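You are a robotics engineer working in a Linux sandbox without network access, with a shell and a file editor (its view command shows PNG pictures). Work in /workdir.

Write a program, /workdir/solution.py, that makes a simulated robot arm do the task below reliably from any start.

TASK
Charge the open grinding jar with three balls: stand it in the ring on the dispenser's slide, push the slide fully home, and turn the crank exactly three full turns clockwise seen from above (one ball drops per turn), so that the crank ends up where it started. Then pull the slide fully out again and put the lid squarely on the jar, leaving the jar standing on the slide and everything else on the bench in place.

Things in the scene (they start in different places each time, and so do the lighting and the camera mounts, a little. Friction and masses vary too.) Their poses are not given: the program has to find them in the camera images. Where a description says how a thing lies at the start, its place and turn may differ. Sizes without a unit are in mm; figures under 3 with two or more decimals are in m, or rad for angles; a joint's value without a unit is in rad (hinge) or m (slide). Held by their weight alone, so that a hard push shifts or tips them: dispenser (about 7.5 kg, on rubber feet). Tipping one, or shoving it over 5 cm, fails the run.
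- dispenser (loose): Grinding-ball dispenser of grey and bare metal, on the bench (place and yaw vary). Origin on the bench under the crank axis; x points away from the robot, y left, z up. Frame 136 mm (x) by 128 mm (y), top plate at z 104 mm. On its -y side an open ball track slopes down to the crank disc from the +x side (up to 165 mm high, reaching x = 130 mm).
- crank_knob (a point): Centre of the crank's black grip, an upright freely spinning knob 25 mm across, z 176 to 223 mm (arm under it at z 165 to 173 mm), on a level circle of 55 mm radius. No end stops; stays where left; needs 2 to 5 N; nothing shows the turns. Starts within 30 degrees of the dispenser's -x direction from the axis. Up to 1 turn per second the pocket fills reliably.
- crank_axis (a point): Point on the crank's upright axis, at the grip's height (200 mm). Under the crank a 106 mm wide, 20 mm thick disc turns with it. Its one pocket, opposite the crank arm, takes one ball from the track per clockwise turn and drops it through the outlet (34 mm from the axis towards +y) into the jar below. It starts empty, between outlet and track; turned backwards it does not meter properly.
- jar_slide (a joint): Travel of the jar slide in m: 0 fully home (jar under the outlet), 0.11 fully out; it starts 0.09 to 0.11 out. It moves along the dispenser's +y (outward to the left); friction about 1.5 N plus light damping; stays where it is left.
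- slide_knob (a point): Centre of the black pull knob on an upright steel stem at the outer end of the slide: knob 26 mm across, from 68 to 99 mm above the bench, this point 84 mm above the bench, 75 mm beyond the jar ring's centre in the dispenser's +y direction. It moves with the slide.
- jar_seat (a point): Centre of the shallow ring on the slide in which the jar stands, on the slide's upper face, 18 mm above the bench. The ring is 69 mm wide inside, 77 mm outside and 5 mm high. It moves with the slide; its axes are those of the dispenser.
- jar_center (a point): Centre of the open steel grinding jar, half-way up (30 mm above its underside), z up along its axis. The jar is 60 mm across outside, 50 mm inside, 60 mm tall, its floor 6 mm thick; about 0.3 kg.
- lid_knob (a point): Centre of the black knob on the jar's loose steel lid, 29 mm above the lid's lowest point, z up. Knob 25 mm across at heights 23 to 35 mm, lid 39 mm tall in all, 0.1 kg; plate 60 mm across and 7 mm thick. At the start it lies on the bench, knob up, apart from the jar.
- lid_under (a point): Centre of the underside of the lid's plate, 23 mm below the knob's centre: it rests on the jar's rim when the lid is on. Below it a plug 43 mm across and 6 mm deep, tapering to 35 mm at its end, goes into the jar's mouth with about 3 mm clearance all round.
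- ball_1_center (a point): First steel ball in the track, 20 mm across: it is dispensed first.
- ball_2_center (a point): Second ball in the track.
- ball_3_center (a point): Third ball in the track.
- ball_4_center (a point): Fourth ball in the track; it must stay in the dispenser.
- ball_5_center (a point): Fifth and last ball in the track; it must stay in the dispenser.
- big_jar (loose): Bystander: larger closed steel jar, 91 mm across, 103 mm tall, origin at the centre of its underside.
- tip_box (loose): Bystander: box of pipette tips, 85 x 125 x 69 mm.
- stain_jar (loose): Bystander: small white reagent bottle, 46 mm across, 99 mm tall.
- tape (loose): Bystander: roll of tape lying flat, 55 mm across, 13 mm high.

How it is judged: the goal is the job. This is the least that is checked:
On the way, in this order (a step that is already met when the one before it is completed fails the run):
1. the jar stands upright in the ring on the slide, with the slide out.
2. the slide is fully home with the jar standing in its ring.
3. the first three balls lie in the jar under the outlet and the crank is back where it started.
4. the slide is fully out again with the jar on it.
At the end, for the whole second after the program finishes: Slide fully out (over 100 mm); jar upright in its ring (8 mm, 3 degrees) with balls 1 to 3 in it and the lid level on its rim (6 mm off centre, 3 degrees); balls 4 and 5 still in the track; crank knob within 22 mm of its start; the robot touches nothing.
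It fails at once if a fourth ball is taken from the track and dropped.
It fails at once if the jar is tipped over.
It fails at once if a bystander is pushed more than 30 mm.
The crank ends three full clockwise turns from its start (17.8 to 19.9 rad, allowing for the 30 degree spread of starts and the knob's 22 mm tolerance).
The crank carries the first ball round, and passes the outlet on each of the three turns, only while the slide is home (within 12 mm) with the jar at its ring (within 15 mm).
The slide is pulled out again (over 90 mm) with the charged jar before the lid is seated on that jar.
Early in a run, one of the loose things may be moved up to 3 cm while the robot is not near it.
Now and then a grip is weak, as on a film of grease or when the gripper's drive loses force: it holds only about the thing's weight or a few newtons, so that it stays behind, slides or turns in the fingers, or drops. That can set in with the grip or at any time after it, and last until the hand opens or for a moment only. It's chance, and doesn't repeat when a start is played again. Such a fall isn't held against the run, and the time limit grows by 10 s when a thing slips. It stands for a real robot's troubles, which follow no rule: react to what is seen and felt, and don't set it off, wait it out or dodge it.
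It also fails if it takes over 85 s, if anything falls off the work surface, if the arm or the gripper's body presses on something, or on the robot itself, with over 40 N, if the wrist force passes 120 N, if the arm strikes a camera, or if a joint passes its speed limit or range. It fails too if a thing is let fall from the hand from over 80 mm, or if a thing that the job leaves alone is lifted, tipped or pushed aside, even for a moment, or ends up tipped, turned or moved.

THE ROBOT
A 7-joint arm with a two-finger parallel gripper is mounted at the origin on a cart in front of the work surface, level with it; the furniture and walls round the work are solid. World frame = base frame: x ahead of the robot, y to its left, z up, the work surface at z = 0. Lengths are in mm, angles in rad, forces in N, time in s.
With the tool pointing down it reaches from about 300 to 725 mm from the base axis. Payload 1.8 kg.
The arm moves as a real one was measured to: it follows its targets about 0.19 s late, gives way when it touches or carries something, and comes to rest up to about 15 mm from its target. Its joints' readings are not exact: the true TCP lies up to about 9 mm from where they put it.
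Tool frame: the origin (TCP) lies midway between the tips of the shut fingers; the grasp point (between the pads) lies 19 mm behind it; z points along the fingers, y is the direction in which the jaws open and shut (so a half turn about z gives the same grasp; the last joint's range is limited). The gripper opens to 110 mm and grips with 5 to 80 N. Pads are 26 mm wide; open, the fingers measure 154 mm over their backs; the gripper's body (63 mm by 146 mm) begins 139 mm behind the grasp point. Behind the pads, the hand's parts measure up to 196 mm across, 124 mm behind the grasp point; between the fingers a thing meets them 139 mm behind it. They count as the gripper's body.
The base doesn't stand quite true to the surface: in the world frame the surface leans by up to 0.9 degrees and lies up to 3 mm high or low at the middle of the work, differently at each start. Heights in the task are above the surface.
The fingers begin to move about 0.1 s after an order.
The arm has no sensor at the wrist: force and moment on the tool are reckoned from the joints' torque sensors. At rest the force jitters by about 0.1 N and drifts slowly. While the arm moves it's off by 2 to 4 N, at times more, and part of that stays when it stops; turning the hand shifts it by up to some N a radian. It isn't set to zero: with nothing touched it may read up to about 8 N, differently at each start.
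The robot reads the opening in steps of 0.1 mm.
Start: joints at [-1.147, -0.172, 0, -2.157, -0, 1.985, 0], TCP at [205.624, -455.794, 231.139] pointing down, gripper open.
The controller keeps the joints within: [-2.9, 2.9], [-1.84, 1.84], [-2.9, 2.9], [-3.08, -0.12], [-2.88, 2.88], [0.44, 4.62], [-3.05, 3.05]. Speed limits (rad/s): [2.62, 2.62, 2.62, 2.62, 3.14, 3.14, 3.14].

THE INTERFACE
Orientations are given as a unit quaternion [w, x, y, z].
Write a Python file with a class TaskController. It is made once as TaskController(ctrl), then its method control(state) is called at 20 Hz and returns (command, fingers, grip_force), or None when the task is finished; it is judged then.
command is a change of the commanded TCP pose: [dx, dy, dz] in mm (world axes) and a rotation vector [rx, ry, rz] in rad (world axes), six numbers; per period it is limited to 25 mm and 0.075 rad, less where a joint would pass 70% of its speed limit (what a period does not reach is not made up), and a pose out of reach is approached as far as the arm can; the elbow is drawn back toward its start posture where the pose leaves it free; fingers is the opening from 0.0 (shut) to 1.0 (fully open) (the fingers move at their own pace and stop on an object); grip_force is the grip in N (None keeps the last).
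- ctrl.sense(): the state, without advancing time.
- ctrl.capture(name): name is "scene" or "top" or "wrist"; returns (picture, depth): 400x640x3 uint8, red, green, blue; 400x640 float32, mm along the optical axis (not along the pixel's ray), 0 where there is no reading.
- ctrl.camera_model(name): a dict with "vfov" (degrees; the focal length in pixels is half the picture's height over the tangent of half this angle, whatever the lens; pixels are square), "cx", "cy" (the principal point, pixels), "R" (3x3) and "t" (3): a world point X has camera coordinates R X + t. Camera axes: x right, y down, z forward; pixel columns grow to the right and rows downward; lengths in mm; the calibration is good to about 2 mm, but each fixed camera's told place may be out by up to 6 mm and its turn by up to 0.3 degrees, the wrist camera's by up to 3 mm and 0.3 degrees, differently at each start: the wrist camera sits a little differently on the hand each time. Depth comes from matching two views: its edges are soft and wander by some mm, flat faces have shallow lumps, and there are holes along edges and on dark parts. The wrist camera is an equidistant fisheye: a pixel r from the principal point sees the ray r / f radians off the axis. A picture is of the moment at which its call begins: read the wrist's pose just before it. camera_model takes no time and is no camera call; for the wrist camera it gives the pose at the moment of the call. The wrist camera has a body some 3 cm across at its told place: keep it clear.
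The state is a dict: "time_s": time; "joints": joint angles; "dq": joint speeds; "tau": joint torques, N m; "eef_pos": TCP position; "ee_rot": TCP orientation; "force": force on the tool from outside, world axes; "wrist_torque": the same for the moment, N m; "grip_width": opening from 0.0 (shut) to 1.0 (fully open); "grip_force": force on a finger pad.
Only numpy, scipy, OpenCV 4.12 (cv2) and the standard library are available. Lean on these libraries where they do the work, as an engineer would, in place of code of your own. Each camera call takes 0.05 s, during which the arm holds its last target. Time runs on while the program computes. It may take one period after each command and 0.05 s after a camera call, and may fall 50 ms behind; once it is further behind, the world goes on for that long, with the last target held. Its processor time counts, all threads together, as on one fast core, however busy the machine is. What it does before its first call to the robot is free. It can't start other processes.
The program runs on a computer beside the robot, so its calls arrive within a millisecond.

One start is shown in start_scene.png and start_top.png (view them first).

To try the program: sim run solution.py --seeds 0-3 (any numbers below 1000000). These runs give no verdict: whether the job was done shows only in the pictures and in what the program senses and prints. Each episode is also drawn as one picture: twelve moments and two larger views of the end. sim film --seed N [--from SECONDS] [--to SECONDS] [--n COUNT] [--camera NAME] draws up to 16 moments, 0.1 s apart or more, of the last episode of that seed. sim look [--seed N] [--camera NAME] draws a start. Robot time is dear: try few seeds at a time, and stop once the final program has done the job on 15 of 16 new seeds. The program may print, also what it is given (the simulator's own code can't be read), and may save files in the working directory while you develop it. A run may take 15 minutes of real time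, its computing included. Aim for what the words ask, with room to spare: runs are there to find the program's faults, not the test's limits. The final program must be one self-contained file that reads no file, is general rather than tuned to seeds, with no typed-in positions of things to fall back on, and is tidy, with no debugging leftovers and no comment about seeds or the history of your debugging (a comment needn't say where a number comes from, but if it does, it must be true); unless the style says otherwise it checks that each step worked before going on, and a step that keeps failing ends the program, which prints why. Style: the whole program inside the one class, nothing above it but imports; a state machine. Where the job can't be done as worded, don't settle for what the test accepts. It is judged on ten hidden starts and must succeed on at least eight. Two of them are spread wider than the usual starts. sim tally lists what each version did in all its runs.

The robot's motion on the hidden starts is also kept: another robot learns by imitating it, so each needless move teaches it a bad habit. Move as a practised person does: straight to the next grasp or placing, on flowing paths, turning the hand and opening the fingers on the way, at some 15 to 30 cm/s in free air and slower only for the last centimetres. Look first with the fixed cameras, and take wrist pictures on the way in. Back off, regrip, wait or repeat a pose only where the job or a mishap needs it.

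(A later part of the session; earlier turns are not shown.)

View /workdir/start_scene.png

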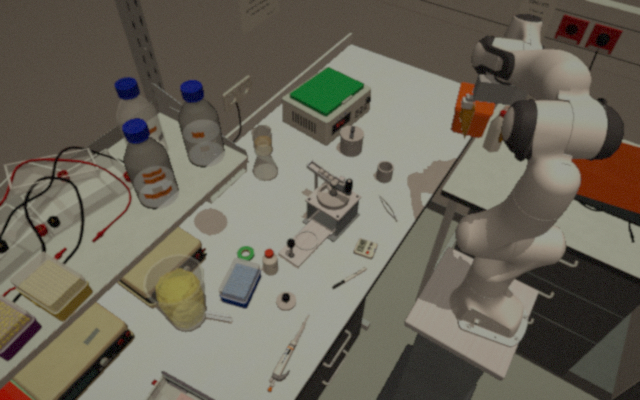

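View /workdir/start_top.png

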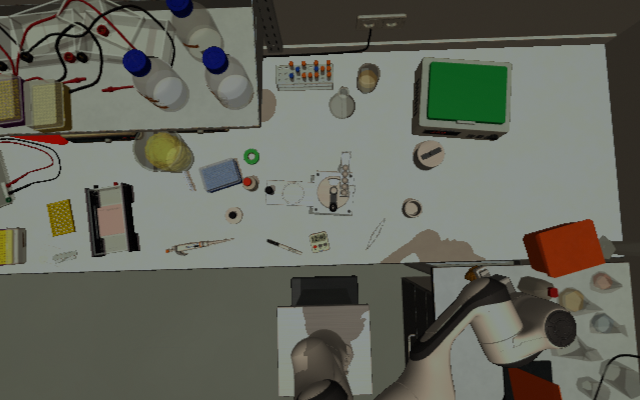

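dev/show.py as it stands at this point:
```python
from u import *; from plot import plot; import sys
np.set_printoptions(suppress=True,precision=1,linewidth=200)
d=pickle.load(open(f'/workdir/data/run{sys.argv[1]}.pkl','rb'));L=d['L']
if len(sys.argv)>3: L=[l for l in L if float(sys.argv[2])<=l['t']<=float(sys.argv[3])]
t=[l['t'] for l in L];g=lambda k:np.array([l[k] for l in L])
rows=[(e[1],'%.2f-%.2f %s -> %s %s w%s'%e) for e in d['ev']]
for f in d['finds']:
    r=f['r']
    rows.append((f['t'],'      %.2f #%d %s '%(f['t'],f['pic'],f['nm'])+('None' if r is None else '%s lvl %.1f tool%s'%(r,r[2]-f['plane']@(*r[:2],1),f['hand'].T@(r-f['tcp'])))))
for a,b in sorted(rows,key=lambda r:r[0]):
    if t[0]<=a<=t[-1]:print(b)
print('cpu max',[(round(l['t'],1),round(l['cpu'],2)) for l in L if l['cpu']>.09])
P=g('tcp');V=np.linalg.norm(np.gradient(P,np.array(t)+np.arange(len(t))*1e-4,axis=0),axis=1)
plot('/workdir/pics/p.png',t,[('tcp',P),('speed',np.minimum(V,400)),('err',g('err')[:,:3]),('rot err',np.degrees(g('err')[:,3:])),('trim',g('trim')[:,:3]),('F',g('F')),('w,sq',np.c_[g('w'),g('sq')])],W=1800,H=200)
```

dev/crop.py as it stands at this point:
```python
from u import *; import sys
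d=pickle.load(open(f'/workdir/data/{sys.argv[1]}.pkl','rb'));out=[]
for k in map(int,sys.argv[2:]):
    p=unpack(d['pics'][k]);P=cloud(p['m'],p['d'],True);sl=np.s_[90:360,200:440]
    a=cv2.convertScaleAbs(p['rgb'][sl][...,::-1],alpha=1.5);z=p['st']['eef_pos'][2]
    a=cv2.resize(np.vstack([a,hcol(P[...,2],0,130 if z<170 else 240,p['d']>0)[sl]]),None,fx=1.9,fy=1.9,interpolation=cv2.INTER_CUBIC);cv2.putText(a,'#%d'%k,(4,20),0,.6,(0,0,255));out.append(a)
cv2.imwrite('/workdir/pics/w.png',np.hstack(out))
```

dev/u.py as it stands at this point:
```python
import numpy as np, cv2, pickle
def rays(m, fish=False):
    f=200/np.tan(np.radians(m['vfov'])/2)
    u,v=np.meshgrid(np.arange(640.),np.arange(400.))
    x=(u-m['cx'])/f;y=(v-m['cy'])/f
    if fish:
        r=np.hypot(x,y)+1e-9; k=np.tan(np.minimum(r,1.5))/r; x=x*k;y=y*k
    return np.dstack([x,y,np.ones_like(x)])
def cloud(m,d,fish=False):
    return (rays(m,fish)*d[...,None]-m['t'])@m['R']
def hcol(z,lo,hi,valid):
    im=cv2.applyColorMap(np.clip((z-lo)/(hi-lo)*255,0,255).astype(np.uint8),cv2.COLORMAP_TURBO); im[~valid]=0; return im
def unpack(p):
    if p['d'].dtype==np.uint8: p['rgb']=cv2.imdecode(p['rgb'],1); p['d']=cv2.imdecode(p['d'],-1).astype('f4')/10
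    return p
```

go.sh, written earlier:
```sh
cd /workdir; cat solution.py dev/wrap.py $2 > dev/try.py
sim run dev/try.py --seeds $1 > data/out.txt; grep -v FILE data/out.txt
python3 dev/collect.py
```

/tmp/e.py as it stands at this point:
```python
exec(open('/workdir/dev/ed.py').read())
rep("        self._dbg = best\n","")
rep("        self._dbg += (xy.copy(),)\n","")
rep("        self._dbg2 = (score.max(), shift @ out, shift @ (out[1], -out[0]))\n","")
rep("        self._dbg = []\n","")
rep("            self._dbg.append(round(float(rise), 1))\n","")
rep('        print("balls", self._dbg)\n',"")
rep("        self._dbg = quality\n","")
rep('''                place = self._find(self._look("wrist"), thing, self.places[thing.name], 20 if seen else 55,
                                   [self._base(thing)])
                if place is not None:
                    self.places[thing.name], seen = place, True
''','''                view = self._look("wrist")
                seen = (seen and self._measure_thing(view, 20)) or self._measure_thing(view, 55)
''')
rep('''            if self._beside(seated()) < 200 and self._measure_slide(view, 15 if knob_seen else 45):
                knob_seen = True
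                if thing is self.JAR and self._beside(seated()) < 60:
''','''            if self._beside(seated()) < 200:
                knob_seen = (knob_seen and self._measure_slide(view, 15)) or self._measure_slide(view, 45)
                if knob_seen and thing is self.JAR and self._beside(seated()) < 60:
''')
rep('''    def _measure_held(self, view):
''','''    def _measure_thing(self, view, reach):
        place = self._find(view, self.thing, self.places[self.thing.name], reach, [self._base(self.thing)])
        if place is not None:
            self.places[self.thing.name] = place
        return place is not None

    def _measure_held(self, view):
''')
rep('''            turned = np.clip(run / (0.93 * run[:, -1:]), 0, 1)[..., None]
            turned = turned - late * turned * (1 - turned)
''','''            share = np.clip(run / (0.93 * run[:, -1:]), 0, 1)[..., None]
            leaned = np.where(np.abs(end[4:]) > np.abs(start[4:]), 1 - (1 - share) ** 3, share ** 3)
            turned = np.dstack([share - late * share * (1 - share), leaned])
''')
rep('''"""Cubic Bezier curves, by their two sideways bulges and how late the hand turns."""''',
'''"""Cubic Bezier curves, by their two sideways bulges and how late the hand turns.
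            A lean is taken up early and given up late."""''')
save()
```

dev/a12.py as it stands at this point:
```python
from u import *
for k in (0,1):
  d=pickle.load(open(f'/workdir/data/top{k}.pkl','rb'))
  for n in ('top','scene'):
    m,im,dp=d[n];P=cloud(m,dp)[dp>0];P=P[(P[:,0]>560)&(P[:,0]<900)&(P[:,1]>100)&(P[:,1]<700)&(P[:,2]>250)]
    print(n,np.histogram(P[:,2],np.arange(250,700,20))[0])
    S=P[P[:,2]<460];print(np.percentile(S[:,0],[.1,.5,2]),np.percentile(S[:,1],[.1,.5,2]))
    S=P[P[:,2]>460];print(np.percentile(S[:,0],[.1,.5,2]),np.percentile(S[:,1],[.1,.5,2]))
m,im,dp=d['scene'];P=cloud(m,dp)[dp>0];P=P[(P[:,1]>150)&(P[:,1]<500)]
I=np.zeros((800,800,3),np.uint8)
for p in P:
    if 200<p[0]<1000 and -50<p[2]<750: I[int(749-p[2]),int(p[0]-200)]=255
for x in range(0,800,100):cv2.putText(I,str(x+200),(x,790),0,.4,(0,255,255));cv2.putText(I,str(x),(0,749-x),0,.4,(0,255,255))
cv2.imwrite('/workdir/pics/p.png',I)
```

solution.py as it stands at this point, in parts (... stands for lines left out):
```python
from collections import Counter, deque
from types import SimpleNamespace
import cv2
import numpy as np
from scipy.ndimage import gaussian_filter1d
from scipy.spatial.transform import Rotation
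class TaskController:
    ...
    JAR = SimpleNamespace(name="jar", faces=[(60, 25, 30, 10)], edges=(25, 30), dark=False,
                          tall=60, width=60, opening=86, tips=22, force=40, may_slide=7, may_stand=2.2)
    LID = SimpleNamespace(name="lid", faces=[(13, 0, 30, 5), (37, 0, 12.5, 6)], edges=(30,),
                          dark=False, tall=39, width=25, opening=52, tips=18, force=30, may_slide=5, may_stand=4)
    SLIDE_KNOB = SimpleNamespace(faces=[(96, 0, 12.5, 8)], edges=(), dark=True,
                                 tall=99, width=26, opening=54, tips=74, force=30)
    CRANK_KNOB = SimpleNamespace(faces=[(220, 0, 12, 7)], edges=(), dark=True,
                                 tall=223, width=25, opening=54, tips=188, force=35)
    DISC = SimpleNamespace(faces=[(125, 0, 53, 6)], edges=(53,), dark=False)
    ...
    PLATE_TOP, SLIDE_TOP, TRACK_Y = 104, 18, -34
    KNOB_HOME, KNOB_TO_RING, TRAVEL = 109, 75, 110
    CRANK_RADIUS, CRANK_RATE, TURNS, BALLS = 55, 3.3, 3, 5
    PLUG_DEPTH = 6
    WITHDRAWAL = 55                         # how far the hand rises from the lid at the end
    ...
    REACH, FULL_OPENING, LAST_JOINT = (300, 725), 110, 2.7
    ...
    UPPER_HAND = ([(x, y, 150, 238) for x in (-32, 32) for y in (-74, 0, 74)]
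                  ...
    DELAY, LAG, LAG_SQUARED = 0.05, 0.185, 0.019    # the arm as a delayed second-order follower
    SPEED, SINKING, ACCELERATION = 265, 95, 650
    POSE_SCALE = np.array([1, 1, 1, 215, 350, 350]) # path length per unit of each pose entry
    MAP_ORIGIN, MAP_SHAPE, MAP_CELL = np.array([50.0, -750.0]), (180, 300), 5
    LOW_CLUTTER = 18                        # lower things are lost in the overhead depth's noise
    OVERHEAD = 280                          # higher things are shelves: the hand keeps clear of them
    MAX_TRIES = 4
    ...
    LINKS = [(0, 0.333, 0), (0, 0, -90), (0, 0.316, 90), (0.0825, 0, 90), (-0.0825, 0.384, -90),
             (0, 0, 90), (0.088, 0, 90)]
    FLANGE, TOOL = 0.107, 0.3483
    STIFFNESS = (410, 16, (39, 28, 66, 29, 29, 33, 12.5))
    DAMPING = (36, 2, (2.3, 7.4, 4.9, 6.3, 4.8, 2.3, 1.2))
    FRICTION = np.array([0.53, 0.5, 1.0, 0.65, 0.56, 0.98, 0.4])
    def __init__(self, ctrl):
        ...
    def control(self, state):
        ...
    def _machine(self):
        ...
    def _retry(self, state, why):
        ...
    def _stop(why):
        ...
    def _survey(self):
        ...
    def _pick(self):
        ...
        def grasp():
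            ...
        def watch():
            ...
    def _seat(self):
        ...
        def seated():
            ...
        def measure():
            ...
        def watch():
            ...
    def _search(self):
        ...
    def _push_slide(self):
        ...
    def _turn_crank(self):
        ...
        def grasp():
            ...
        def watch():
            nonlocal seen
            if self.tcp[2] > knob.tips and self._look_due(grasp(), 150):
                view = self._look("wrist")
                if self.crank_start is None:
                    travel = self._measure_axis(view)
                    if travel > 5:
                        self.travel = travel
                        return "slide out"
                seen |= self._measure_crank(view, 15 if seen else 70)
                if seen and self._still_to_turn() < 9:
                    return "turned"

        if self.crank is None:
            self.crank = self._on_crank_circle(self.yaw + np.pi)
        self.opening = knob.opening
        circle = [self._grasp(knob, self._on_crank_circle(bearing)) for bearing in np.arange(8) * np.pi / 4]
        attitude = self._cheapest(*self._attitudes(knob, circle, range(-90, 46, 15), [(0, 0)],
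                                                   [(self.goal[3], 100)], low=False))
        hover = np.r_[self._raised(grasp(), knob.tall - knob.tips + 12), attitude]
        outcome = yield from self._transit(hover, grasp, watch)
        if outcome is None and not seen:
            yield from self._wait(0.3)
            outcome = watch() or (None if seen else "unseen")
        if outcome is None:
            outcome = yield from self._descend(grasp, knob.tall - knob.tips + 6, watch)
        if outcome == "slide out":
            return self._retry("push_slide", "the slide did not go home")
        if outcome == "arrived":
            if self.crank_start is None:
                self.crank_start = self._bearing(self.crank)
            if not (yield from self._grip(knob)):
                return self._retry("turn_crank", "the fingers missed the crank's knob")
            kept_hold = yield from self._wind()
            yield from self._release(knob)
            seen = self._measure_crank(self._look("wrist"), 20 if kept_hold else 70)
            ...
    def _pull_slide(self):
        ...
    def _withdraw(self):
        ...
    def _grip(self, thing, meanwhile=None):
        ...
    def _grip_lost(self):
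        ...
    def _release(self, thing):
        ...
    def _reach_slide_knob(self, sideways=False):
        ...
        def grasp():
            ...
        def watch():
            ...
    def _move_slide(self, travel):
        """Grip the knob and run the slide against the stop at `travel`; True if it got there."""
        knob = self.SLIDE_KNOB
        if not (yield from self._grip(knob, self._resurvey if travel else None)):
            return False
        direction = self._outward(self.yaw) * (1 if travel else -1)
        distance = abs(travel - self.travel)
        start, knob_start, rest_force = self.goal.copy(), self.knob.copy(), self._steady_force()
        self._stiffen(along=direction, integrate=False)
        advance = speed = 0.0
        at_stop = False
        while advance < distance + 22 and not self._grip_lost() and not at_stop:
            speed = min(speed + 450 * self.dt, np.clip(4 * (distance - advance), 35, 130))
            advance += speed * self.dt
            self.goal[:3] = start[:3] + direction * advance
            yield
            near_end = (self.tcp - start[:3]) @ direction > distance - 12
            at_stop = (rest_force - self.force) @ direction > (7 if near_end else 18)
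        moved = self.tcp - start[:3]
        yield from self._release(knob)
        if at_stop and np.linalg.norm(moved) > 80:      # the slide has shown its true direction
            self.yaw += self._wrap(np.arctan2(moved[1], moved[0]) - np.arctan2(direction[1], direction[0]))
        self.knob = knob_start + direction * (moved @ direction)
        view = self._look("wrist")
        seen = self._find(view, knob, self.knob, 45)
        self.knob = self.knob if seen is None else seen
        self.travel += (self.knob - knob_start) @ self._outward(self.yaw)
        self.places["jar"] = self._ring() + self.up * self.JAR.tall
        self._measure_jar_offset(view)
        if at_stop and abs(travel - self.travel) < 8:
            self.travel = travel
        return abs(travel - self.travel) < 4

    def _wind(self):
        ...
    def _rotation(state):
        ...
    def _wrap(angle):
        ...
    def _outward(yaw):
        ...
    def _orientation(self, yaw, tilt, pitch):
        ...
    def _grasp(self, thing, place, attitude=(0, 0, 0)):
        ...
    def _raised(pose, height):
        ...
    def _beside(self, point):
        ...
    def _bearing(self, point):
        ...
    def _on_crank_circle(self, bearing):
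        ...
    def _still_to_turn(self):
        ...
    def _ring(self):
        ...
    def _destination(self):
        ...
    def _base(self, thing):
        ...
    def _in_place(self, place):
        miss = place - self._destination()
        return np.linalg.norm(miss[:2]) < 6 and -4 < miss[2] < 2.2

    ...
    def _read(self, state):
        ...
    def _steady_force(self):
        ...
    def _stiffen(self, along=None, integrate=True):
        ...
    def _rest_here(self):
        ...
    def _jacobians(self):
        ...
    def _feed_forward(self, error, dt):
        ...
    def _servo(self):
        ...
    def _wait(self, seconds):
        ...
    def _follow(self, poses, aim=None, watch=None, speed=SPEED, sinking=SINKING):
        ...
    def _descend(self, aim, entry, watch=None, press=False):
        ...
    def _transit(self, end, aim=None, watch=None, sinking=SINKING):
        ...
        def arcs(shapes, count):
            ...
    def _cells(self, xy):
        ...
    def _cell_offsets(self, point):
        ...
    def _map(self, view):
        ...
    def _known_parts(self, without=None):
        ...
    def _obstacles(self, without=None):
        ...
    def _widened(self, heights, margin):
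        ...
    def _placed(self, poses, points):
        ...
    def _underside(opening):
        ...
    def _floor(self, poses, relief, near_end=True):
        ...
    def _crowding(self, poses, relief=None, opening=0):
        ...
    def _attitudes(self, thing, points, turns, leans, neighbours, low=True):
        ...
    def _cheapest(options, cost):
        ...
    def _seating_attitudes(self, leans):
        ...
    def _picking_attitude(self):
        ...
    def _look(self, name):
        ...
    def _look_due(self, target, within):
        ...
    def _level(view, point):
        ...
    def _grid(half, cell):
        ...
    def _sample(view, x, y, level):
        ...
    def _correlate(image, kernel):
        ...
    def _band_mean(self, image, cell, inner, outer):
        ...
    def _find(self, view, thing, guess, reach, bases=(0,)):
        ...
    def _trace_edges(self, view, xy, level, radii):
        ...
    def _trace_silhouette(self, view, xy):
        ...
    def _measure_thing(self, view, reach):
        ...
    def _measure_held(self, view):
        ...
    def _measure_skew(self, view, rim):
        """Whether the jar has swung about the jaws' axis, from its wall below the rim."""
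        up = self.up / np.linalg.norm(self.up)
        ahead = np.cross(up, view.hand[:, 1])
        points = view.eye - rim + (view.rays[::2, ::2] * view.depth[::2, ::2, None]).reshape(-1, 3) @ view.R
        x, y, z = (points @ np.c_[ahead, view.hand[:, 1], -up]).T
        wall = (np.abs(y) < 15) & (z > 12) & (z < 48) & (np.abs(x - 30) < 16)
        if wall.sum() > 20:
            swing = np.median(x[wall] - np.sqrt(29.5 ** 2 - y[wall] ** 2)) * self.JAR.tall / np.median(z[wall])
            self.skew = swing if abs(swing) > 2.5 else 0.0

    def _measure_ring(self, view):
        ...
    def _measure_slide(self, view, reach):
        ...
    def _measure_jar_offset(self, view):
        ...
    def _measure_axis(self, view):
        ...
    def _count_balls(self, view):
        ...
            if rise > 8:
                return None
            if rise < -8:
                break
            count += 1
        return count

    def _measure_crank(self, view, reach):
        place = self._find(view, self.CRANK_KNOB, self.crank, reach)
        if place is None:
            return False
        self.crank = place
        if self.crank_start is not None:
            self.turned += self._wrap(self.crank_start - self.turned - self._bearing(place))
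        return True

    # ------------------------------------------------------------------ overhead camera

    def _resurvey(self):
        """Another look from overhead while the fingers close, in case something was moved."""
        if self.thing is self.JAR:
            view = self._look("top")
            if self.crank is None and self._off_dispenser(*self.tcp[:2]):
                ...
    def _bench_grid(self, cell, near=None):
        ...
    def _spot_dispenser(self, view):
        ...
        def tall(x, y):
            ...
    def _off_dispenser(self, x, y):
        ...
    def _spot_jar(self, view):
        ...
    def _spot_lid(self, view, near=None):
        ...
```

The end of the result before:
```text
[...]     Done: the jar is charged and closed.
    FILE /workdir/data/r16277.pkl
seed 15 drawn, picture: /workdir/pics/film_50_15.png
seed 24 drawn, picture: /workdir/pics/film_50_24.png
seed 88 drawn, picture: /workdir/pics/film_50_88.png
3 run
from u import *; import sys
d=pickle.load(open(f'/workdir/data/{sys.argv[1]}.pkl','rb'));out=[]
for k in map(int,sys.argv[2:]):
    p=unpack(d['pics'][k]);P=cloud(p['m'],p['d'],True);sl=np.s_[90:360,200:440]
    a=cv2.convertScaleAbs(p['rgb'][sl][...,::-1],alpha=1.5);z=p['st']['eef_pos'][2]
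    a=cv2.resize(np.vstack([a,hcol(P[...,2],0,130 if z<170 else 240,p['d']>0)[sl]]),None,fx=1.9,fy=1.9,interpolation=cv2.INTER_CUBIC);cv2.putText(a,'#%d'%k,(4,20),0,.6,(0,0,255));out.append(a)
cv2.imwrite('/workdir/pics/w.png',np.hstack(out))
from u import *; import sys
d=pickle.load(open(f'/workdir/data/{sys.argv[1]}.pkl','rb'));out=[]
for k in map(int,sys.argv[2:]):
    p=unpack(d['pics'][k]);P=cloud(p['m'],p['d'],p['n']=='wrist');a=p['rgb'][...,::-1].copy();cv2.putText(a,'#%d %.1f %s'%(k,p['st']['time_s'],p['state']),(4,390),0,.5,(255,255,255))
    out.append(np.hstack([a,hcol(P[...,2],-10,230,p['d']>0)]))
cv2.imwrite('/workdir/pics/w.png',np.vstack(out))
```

```bash
cd /workdir && bash dev/go.sh 88; cd dev; python3 show.py 88 4 20
```

```text
seed 88: ran (35.35 s, 0.4 s of it while the program computed)
  peaks (forces smoothed over 0.04 s; joint_speed as a share of its limit): {'wrist_N': 7.84, 'joint_speed': 0.38}
  printed:
    in_place jar [1.9 4.4 0.6] True
    balls 2
    in_place lid [3.6 1.7 0.4] True
    Done: the jar is charged and closed.
seed 88 drawn, picture: /workdir/pics/film_51_88.png
1 run
      4.24 #8 JAR [ 493.  -465.8  119.3] lvl 118.5 tool[  7.3   0.2 -36.8]
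      4.89 #9 JAR [ 454.8 -332.6  139. ] lvl 138.7 tool[  7.1  -0.1 -37. ]
      5.59 #10 JAR [ 413.7 -181.5  163.1] lvl 162.9 tool[  7.4   0.3 -36.9]
      6.29 #11 JAR [407.8 -15.5 182.5] lvl 181.3 tool[  7.1   0.1 -36.9]
      6.79 #12 JAR [479.7  91.  198.5] lvl 195.6 tool[  7.1   0.3 -36.9]
      6.79 #12 SLIDE_KNOB [652.9 182.5  99. ] lvl 96.0 tool[114.4 134.2 100.6]
      7.14 #13 JAR [563.4 114.8 190.3] lvl 186.3 tool[  7.4  -0.2 -36.9]
      7.14 #13 SLIDE_KNOB [650.8 181.4 100.1] lvl 96.0 tool[65.6 62.8 76.5]
7.49-7.49 ring -> 0.0 -7.08 w-10.3
      7.49 #14 JAR [625.7 116.7 145.2] lvl 140.0 tool[  7.3   0.1 -36.8]
      7.49 #14 SLIDE_KNOB [651.8 182.4 100.8] lvl 96.0 tool[61.1  5.1 26.9]
3.39-7.64 seat/transit -> None [643.1 120.9  89.6] w57.7
7.84-7.84 ring -> 0.0 -7.08 w-10.0
      7.84 #15 JAR [644.6 117.4 115. ] lvl 109.3 tool[  7.1  -0.2 -36.9]
      7.84 #15 SLIDE_KNOB [652.8 184.4 101. ] lvl 96.0 tool[ 66.1 -12.6  -3.5]
7.64-8.34 seat/descend -> touched [648.7 123.2  50.6] w57.7
8.39-8.39 ring -> 0.0 -7.08 w-7.9
      8.39 #16 JAR [646.8 119.1  88. ] lvl 82.3 tool[  7.    0.1 -37. ]
      8.39 #16 SLIDE_KNOB [653.8 185.4 101.1] lvl 96.0 tool[ 73.5 -12.4 -29.9]
8.39-8.59 seat/release -> None [651.7 123.   52.3] w79.0
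3.39-8.59 seat -> push_slide [651.7 123.   52.3] w79.0
      8.74 #17 SLIDE_KNOB [653.8 185.4 101.1] lvl 96.0 tool[ 71.  -17.9 -26.7]
      9.09 #18 SLIDE_KNOB [653.8 184.4 101. ] lvl 96.0 tool[ 66.2 -14.3 -10.1]
      9.44 #19 SLIDE_KNOB [652.8 184.4 101. ] lvl 96.0 tool[45.4 -6.3 35.4]
      9.79 #20 SLIDE_KNOB [651.8 187.4 102.6] lvl 96.0 tool[38.1  2.1 30.5]
      10.14 #21 SLIDE_KNOB [654.1 187.8 103.5] lvl 96.0 tool[ 3.4 -5.6 36.3]
8.59-10.19 push_slide/transit -> None [653.9 186.7 138.7] w86.0
      10.49 #22 SLIDE_KNOB [654.1 188.4 103.8] lvl 96.0 tool[-1.7 -3.5 13.4]
10.19-10.89 push_slide/descend -> arrived [658.4 189.8  82.7] w54.0
      10.94 #23 JAR [647.2 118.4  86.4] lvl 78.6 tool[-72.2  -0.6  -6.5]
10.94-11.29 move_slide/grip -> True [657.9 190.1  79.7] w23.6
13.04-13.24 move_slide/release -> None [646.4  99.7  78.9] w46.0
10.94-13.29 move_slide -> True [646.4 100.1  78.9] w51.2
8.59-13.29 push_slide -> turn_crank [646.4 100.1  78.9] w51.2
      13.29 #24 SLIDE_KNOB [642.5  97.9 102.5] lvl 96.0 tool[ -1.2   3.1 -23.8]
      13.29 #24 JAR None
      14.19 #25 DISC None
      14.19 #25 CRANK_KNOB [576.6   5.7 225.6] lvl 220.0 tool[-70.7 -31.2 -39.7]
      14.54 #26 DISC [628.1 -13.9 131.6] lvl 125.3 tool[-52.4  18.3 124.5]
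      14.54 #26 SLIDE_KNOB [643.5  88.9 101.2] lvl 96.0 tool[ 51.2  15.1 156.1]
      14.54 #26 CRANK_KNOB [574.6   2.7 225.2] lvl 220.0 tool[-41.3 -18.8  22.6]
13.29-14.84 turn_crank/transit -> None [577.4  10.2 255.6] w54.0
      14.89 #27 DISC [628.6 -17.4 130.6] lvl 125.2 tool[-20.   47.4 127.9]
      14.89 #27 SLIDE_KNOB [642.5  86.9  99.9] lvl 96.0 tool[ 85.5  46.9 157.6]
      14.89 #27 CRANK_KNOB [576.6  -0.3 224.3] lvl 220.0 tool[-10.2  -1.2  31.4]
      15.24 #28 DISC [629.1 -17.3 130.4] lvl 125.3 tool[-9.1 56.3 98.6]
      15.24 #28 SLIDE_KNOB [639.8  88.6  99.6] lvl 96.0 tool[ 97.7  53.8 127.8]
      15.24 #28 CRANK_KNOB [575.6  -0.3 224. ] lvl 220.0 tool[-0.2  2.   4.4]
14.84-15.59 turn_crank/descend -> arrived [575.9  -0.1 192.4] w54.0
15.59-15.89 turn_crank/grip -> True [575.9  -0.5 190.4] w21.8
cpu max []
```

```bash
cd /workdir/dev && python3 crop.py run88 7 9 13 15 16 17; python3 show.py 88 0 4.3; cd ..; sim film --seed 88 --from 2.6 --to 9.2 --n 12
```

View /workdir/pics/w.png

```text
0.00-0.05 survey -> pick [ 205.9 -456.3  232. ] w109.9
      1.29 #1 JAR [ 487.5 -499.5   55.2] lvl 56.9 tool[ 117.5 -112.5  166.4]
      1.64 #2 JAR [ 489.  -498.    56.5] lvl 57.3 tool[ 79.6 -56.8 130.2]
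      1.99 #3 JAR [ 489.3 -497.4   58.1] lvl 58.1 tool[ 32.  -17.7  76.3]
0.05-2.29 pick/transit -> None [ 483.6 -498.    90.7] w86.0
      2.34 #4 JAR [ 489.3 -496.8   59.3] lvl 58.7 tool[-4.7 -2.8 31.5]
      2.69 #5 JAR [ 490.2 -496.3   60.1] lvl 59.3 tool[-4.1  1.8 -1.6]
2.29-3.04 pick/descend -> arrived [ 495.1 -497.8   26.4] w86.0
3.04-3.39 pick/grip -> True [ 495.3 -497.6   23.3] w57.7
0.05-3.39 pick -> seat [ 495.3 -497.6   23.3] w57.7
      3.89 #7 JAR [ 488.2 -493.7   71.2] lvl 70.0 tool[  6.8   0.2 -36.8]
      4.24 #8 JAR [ 493.  -465.8  119.3] lvl 118.5 tool[  7.3   0.2 -36.8]
cpu max [(0.1, 0.23), (3.1, 0.1)]
picture: /workdir/pics/part_3_88.png
```

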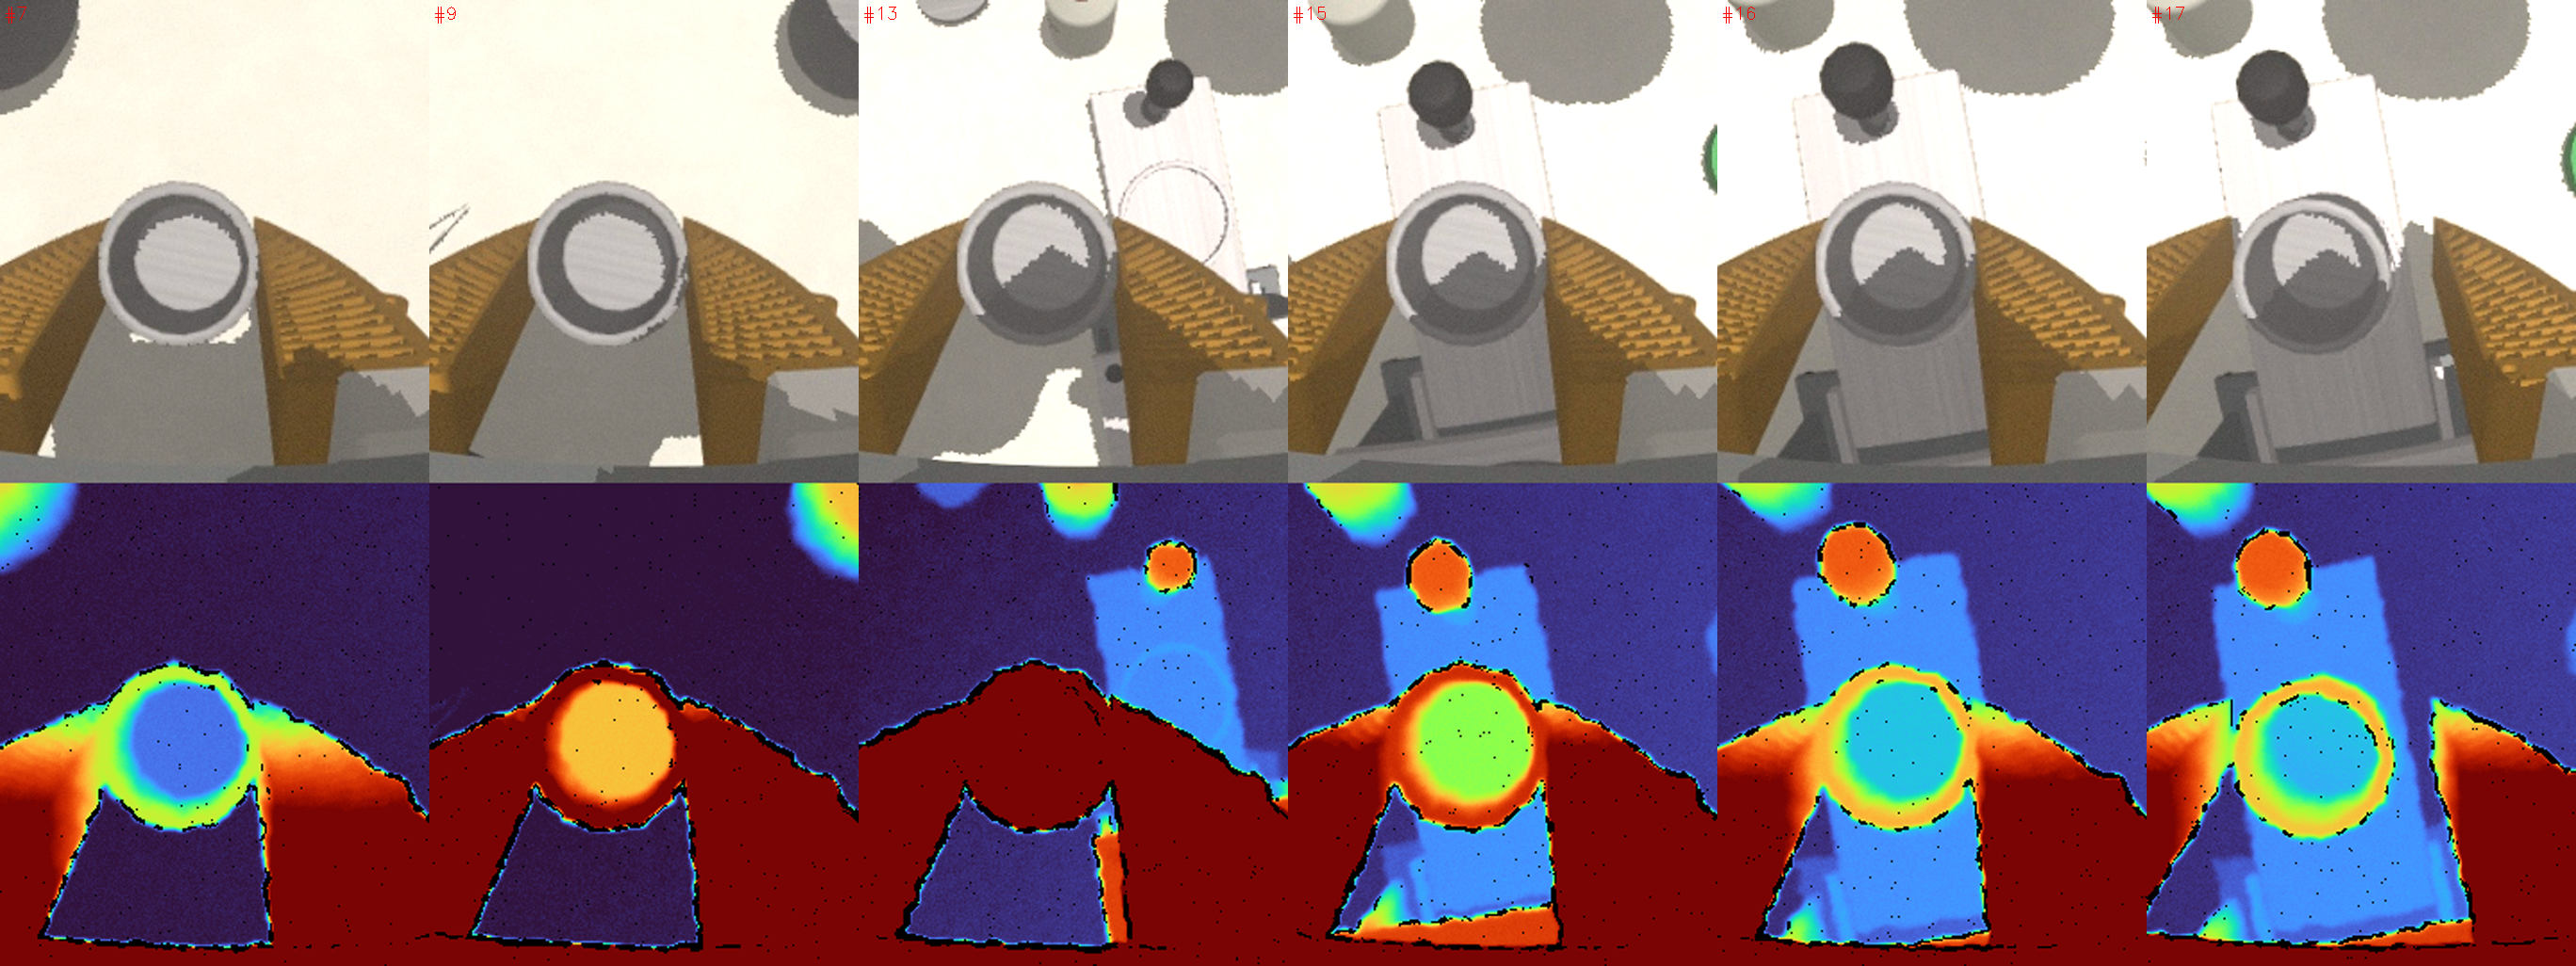

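```bash
cd /workdir && cat > /tmp/e.py <<'EOF'
exec(open('/workdir/dev/ed.py').read())
rep('''        if wall.sum() > 20:
''','''        if wall.sum() > 20 and (view.eye - rim) @ ahead > 55:      # else the wall is seen edge-on
''')
rep("np.linalg.norm(miss[:2]) < 6 and -4","np.linalg.norm(miss[:2]) < 8 and -4")
save()
EOF
python3 /tmp/e.py
cd dev; python3 - <<'EOF'
from u import *
import sys; sys.path.insert(0,'/workdir')
from scipy.spatial.transform import Rotation
for n in (88,15):
    d=pickle.load(open(f'/workdir/data/run{n}.pkl','rb'))
    for f in d['finds']:
        if f['nm']=='JAR' and f['state'].startswith('seat') and f['r'] is not None:
            m=d['pics'][f['pic']]['m']; eye=-np.array(m['R']).T@m['t']; print(n,((eye-f['r'])@np.cross([0,0,1],f['hand'][:,1])).round(), (eye-f['r'])[2].round()); break
EOF
cat > /workdir/dev/fault.py <<'EOF'

def _fault(s, r):
    """PLAN: list of (condition, opening mm, duration s); each fires once; the width reading is frozen meanwhile."""
    if not hasattr(s,'fired'): s.fired=set(); s.active=None
    if s.active and (s.now>s.active[1] or s.opening>0): s.active=None
    if not s.active and s.opening==0 and not s.nm.endswith('grip'):
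        for i,(c,w,d) in enumerate(s.PLAN):
            if i not in s.fired and c(s):
                s.fired.add(i); s.active=(w,s.now+d,s.width); print('%.1f FAULT %d'%(s.now,i), s.tcp.round()); break
    return (r[0], s.active[0]/110, r[2]) if s.active else r
def _read(s, st):
    _Base._read(s, st)
    if getattr(s,'active',None): s.width=s.active[2]
TaskController.FAULT=_fault; TaskController._read=_read
jar=lambda s: s.thing is s.JAR and s.nm.startswith('seat')
lid=lambda s: s.thing is s.LID and s.nm.startswith('seat')
EOF
cd /workdir; (cat dev/fault.py; cat <<'EOF'
TaskController.PLAN=[(jar,61,0.75),
 (lambda s: s.nm=='move_slide' and s.crank is None and s._beside(s.knob)>30, 28, 0.5),
 (lambda s: s.nm=='wind' and s.turned>7.5, 27, 0.9),
 (lambda s: s.nm=='move_slide' and s.crank is not None and s._beside(s.knob)>50, 28, 0.5),
 (lid,26,0.7)]
EOF
) > dev/f1.py; bash dev/go.sh 19 dev/f1.py; cd dev; python3 show.py 19 | grep -v '^      '
```

```text
88 15.0 197.0
15 141.0 148.0
seed 19: ran (30.17 s, 0.53 s of it while the program computed)
  peaks (forces smoothed over 0.04 s; joint_speed as a share of its limit): {'wrist_N': 8.64, 'joint_speed': 0.6}
  printed:
    5.4 FAULT 0 [616. 254.  29.]
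    6.7 s: the jar slid in the fingers; trying again
    in_place jar [ 1.6 -0.5 -0.6] True
    13.8 FAULT 1 [495. 224.  77.]
    14.6 s: the slide did not go home; trying again
    in_place jar [ 2.1  2.6 -0.5] True
    18.0 s: the slide did not go home; trying again
    24.3 FAULT 2 [520. 114. 191.]
    25.5 s: the crank's knob slipped or stuck; trying again
    26.6 s: the crank's knob can't be reached; trying again
    27.4 s: the crank's knob can't be reached; trying again
    28.1 s: the crank's knob can't be reached; trying again
    Stopped: the crank's knob can't be reached (4 times)
seed 19 drawn, picture: /workdir/pics/film_52_19.png
1 run
0.00-0.05 survey -> pick [ 206.  -456.3  232. ] w109.9
0.05-4.32 pick/transit -> None [614.8 245.7  94.8] w86.0
4.32-5.07 pick/descend -> arrived [614.9 254.6  31.3] w86.0
5.07-5.39 pick/grip -> True [616.2 254.1  29.1] w56.7
0.05-5.39 pick -> seat [616.2 254.1  29.1] w56.7
5.39-5.84 seat/transit -> sliding [614.2 254.7  46.4] w56.7
5.84-6.54 seat/descend -> touched [616.4 253.4  38.5] w56.3
6.54-6.74 seat/release -> None [617.6 254.4  38.7] w78.4
5.39-6.74 seat -> pick [617.6 254.4  38.7] w78.4
6.79-7.24 pick/descend -> arrived [617.8 253.6  32.8] w86.0
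7.24-7.58 pick/grip -> True [617.9 254.2  30.7] w56.5
6.74-7.58 pick -> seat [617.9 254.2  30.7] w56.5
9.12-9.12 ring -> -0.54 12.51 w0.0
9.47-9.47 ring -> 0.65 13.17 w0.0
9.82-9.82 ring -> 0.21 13.37 w0.0
7.58-9.88 seat/transit -> None [511.1 185.9  85.9] w56.5
10.18-10.18 ring -> -0.25 13.12 w0.0
9.88-10.62 seat/descend -> touched [503.2 185.8  45. ] w56.5
10.68-10.68 ring -> -0.26 12.86 w0.0
10.68-10.88 seat/release -> None [504.6 186.4  45. ] w78.5
7.58-10.88 seat -> push_slide [504.6 186.4  45. ] w78.5
10.88-12.12 push_slide/transit -> None [484.3 260.5 134.2] w86.0
12.12-12.78 push_slide/descend -> arrived [487.2 261.5  80.2] w54.0
12.82-13.12 move_slide/grip -> True [486.6 260.6  76.8] w22.3
14.38-14.57 move_slide/release -> None [509.8 172.7  76.3] w43.3
12.82-14.62 move_slide -> False [509.8 172.9  76.4] w50.2
10.88-14.62 push_slide -> push_slide [509.8 172.9  76.4] w50.2
14.62-15.43 push_slide/transit -> None [506.4 201.1 135. ] w54.0
15.43-16.12 push_slide/descend -> arrived [497.1 205.9  78. ] w54.0
16.18-16.48 move_slide/grip -> True [499.  205.9  76.7] w22.3
17.77-17.98 move_slide/release -> None [507.7 167.9  76.5] w45.2
16.18-18.02 move_slide -> False [507.8 167.8  76.5] w50.9
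14.62-18.02 push_slide -> push_slide [507.8 167.8  76.5] w50.9
18.02-18.02 push_slide/descend -> arrived [507.8 167.8  76.5] w50.9
18.07-18.38 move_slide/grip -> True [508.3 165.4  76.5] w22.3
18.93-19.12 move_slide/release -> None [508.2 165.5  76.5] w45.2
18.07-19.18 move_slide -> True [508.3 165.3  76.5] w50.9
18.02-19.18 push_slide -> turn_crank [508.3 165.3  76.5] w50.9
19.18-20.57 turn_crank/transit -> None [478.1  70.7 253.8] w54.0
20.57-21.32 turn_crank/descend -> arrived [474.7  59.9 191.5] w54.0
21.32-21.62 turn_crank/grip -> True [475.1  59.7 189.9] w21.8
21.62-25.27 wind -> False [544.5   2.7 189.2] w27.0
25.27-25.48 turn_crank/release -> None [522.5   4.2 193.1] w42.6
19.18-25.52 turn_crank -> turn_crank [526.4   4.8 194. ] w50.0
25.52-26.27 turn_crank/transit -> None [552.1   3.7 246.3] w54.0
25.52-26.62 turn_crank -> turn_crank [543.    4.1 239.1] w54.0
26.62-27.02 turn_crank/transit -> None [545.9   4.1 243. ] w54.0
26.62-27.38 turn_crank -> turn_crank [544.2   4.1 240.4] w54.0
27.38-27.77 turn_crank/transit -> None [545.7   4.4 243.1] w54.0
27.38-28.12 turn_crank -> turn_crank [543.1   4.  240.3] w54.0
28.12-28.52 turn_crank/transit -> None [545.2   4.3 243.4] w54.0
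28.12-28.88 turn_crank -> stopped [543.    3.9 241. ] w54.0
cpu max [(0.1, 0.23)]
```

```bash
cd /workdir/dev; python3 show.py 19 13 29
```

View /workdir/pics/p.png

```text
12.82-13.12 move_slide/grip -> True [486.6 260.6  76.8] w22.3
14.38-14.57 move_slide/release -> None [509.8 172.7  76.3] w43.3
12.82-14.62 move_slide -> False [509.8 172.9  76.4] w50.2
10.88-14.62 push_slide -> push_slide [509.8 172.9  76.4] w50.2
      14.62 #24 SLIDE_KNOB [498.6 206.1  99.6] lvl 96.0 tool[ 34.9  -2.8 -23.5]
      14.62 #24 JAR [518.3 130.1  81.5] lvl 77.4 tool[-43.5  -1.2  -4.9]
      14.97 #25 SLIDE_KNOB [498.7 206.3  99.6] lvl 96.0 tool[ 32.8  -2.3 -22.1]
      15.32 #26 SLIDE_KNOB [499.2 205.6  99.6] lvl 96.0 tool[22.8 -5.  20.2]
14.62-15.43 push_slide/transit -> None [506.4 201.1 135. ] w54.0
      15.68 #27 SLIDE_KNOB [498.9 205.6 100.1] lvl 96.0 tool[-3.4  2.3 21.6]
15.43-16.12 push_slide/descend -> arrived [497.1 205.9  78. ] w54.0
      16.18 #28 JAR [518.1 135.1  82. ] lvl 77.4 tool[-73.7   5.   -3.5]
16.18-16.48 move_slide/grip -> True [499.  205.9  76.7] w22.3
17.77-17.98 move_slide/release -> None [507.7 167.9  76.5] w45.2
16.18-18.02 move_slide -> False [507.8 167.8  76.5] w50.9
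14.62-18.02 push_slide -> push_slide [507.8 167.8  76.5] w50.9
18.02-18.02 push_slide/descend -> arrived [507.8 167.8  76.5] w50.9
      18.02 #29 SLIDE_KNOB [507.2 168.   99.7] lvl 96.0 tool[  0.3   0.1 -23.2]
      18.02 #29 JAR None
      18.07 #30 JAR None
18.07-18.38 move_slide/grip -> True [508.3 165.4  76.5] w22.3
18.93-19.12 move_slide/release -> None [508.2 165.5  76.5] w45.2
18.07-19.18 move_slide -> True [508.3 165.3  76.5] w50.9
18.02-19.18 push_slide -> turn_crank [508.3 165.3  76.5] w50.9
      19.18 #31 SLIDE_KNOB [507.1 168.   99.7] lvl 96.0 tool[  2.8   0.1 -23.2]
      19.18 #31 JAR None
      20.12 #32 DISC None
      20.12 #32 CRANK_KNOB [475.3  62.2 223.2] lvl 220.0 tool[-60.9 -30.1 -31.6]
      20.48 #33 DISC [531.9  57.5 129.3] lvl 125.1 tool[-41.1  45.  120. ]
      20.48 #33 SLIDE_KNOB [509.6 160.4  98.6] lvl 96.0 tool[ 64.4  45.7 149.8]
      20.48 #33 CRANK_KNOB [475.3  59.2 222.8] lvl 220.0 tool[-27.5  -7.5  25. ]
19.18-20.57 turn_crank/transit -> None [478.1  70.7 253.8] w54.0
      20.82 #34 DISC [530.8  57.5 128.8] lvl 125.1 tool[-13.3  52.4 112.6]
      20.82 #34 SLIDE_KNOB [509.3 161.6  98.1] lvl 96.0 tool[ 93.3  53.8 142.1]
      20.82 #34 CRANK_KNOB [475.3  59.2 222.3] lvl 220.0 tool[-0.5  0.3 17.9]
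20.57-21.32 turn_crank/descend -> arrived [474.7  59.9 191.5] w54.0
21.32-21.62 turn_crank/grip -> True [475.1  59.7 189.9] w21.8
21.62-25.27 wind -> False [544.5   2.7 189.2] w27.0
25.27-25.48 turn_crank/release -> None [522.5   4.2 193.1] w42.6
19.18-25.52 turn_crank -> turn_crank [526.4   4.8 194. ] w50.0
      25.52 #35 CRANK_KNOB None
      25.88 #36 CRANK_KNOB None
      26.23 #37 CRANK_KNOB None
25.52-26.27 turn_crank/transit -> None [552.1   3.7 246.3] w54.0
25.52-26.62 turn_crank -> turn_crank [543.    4.1 239.1] w54.0
      26.62 #38 CRANK_KNOB None
      26.98 #39 CRANK_KNOB None
26.62-27.02 turn_crank/transit -> None [545.9   4.1 243. ] w54.0
26.62-27.38 turn_crank -> turn_crank [544.2   4.1 240.4] w54.0
      27.38 #40 CRANK_KNOB None
      27.73 #41 CRANK_KNOB None
27.38-27.77 turn_crank/transit -> None [545.7   4.4 243.1] w54.0
27.38-28.12 turn_crank -> turn_crank [543.1   4.  240.3] w54.0
      28.12 #42 CRANK_KNOB None
      28.48 #43 CRANK_KNOB None
28.12-28.52 turn_crank/transit -> None [545.2   4.3 243.4] w54.0
28.12-28.88 turn_crank -> stopped [543.    3.9 241. ] w54.0
      28.88 #44 CRANK_KNOB None
cpu max []
```

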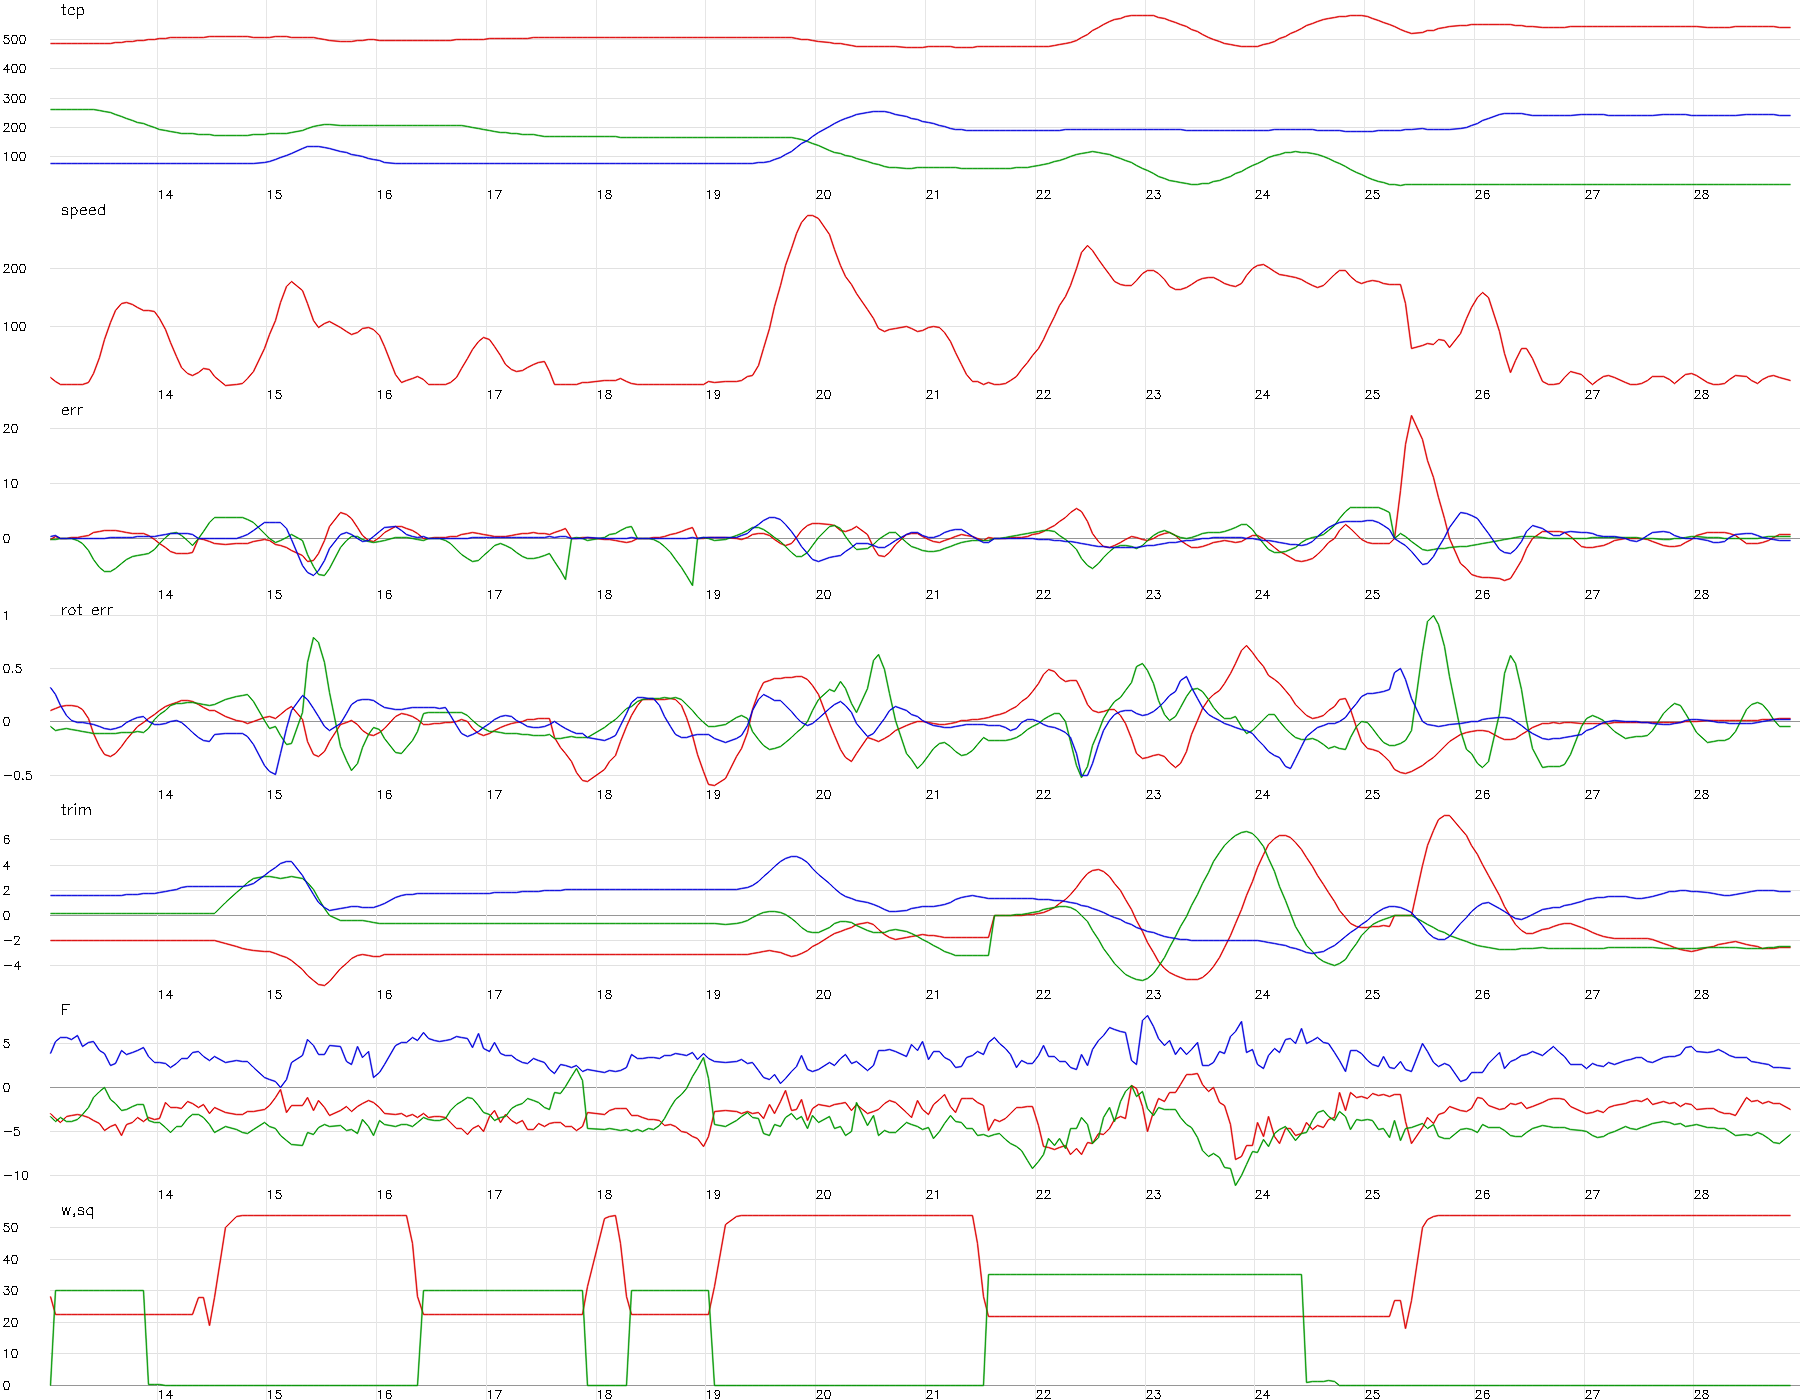

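```bash
cd /workdir && cat > /tmp/e.py <<'EOF'
exec(open('/workdir/dev/ed.py').read())
sec("    def _measure_crank(self","    # ------------------------------------------------------------------ overhead",'''    def _measure_crank(self, view):
        """Find the crank's knob anywhere on its circle. After a slip it lags behind the hand."""
        place = self._find(view, self.CRANK_KNOB, self.crank, 15)
        if place is None:
            place = self._find(view, self.CRANK_KNOB, self.axis, self.CRANK_RADIUS + 25)
        if place is None:
            return False
        self.crank = place
        if self.crank_start is not None:
            self.turned += self._wrap(self.crank_start - self.turned - self._bearing(place) + np.pi / 2) - np.pi / 2
        return True

''')
rep("seen |= self._measure_crank(view, 15 if seen else 70)","seen |= self._measure_crank(view)")
rep('self._measure_crank(self._look("wrist"), 20 if kept_hold else 70)','self._measure_crank(self._look("wrist"))')
rep('''        if at_stop and abs(travel - self.travel) < 8:
''','''        if at_stop and abs(travel - self.travel) < (8 if travel else 16):   # the first travel is rough
''')
save()
EOF
python3 /tmp/e.py; cd dev; python3 - <<'EOF'
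from u import *
import sys; sys.path.insert(0,'/workdir')
from types import SimpleNamespace
from solution import TaskController as T
for k in (0,8,1,23,28,15,24,88,19):
    d=pickle.load(open(f'/workdir/data/top{k}.pkl','rb'))
    c=T(SimpleNamespace(sense=lambda:d['st'],camera_model=lambda n:d[n][0],capture=lambda n:d[n][1:]))
    try: next(c._survey())
    except StopIteration: pass
    r=pickle.load(open(f'/workdir/data/run{k}.pkl','rb'))
    e=[e[4] for e in r['ev'] if e[2].startswith('move_slide/')]
    print(k,round(c.travel,1),[round(np.linalg.norm(e[i+1]-e[i]),1) for i in range(0,len(e)-1,2)])
EOF
cd ..;bash dev/go.sh 19 dev/f1.py; cd dev; python3 show.py 19 20 60| grep -v '^      '
```

```text
0 93.3 [np.float64(0.6), np.float64(0.1), np.float64(0.2), np.float64(0.1)]
8 106.9 [np.float64(109.8), np.float64(110.5)]
1 105.8 [np.float64(110.4), np.float64(110.4)]
23 97.4 [np.float64(100.0), np.float64(110.0)]
28 93.1 [np.float64(93.6), np.float64(110.1)]
15 94.9 [np.float64(97.5), np.float64(110.4)]
24 105.1 [np.float64(105.4), np.float64(110.4)]
88 92.4 [np.float64(91.1), np.float64(109.4)]
19 89.1 [np.float64(90.9), np.float64(39.0), np.float64(0.1)]
seed 19: ran (16.97 s, 0.52 s of it while the program computed)
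  peaks (forces smoothed over 0.04 s; joint_speed as a share of its limit): {'wrist_N': 9.48, 'joint_speed': 0.27}
  printed:
    5.3 FAULT 0 [616. 254.  29.]
    6.8 s: the jar slid in the fingers; trying again
    10.2 s: the jar slid in the fingers; trying again
    10.2 s: the jar is not where it was; trying again
    Stopped: the jar is not standing upright anywhere in view
seed 19 drawn, picture: /workdir/pics/film_53_19.png
1 run
Traceback (most recent call last):
  File "/workdir/dev/show.py", line 11, in <module>
    if t[0]<=a<=t[-1]:print(b)
       ~^^^
IndexError: list index out of range
```

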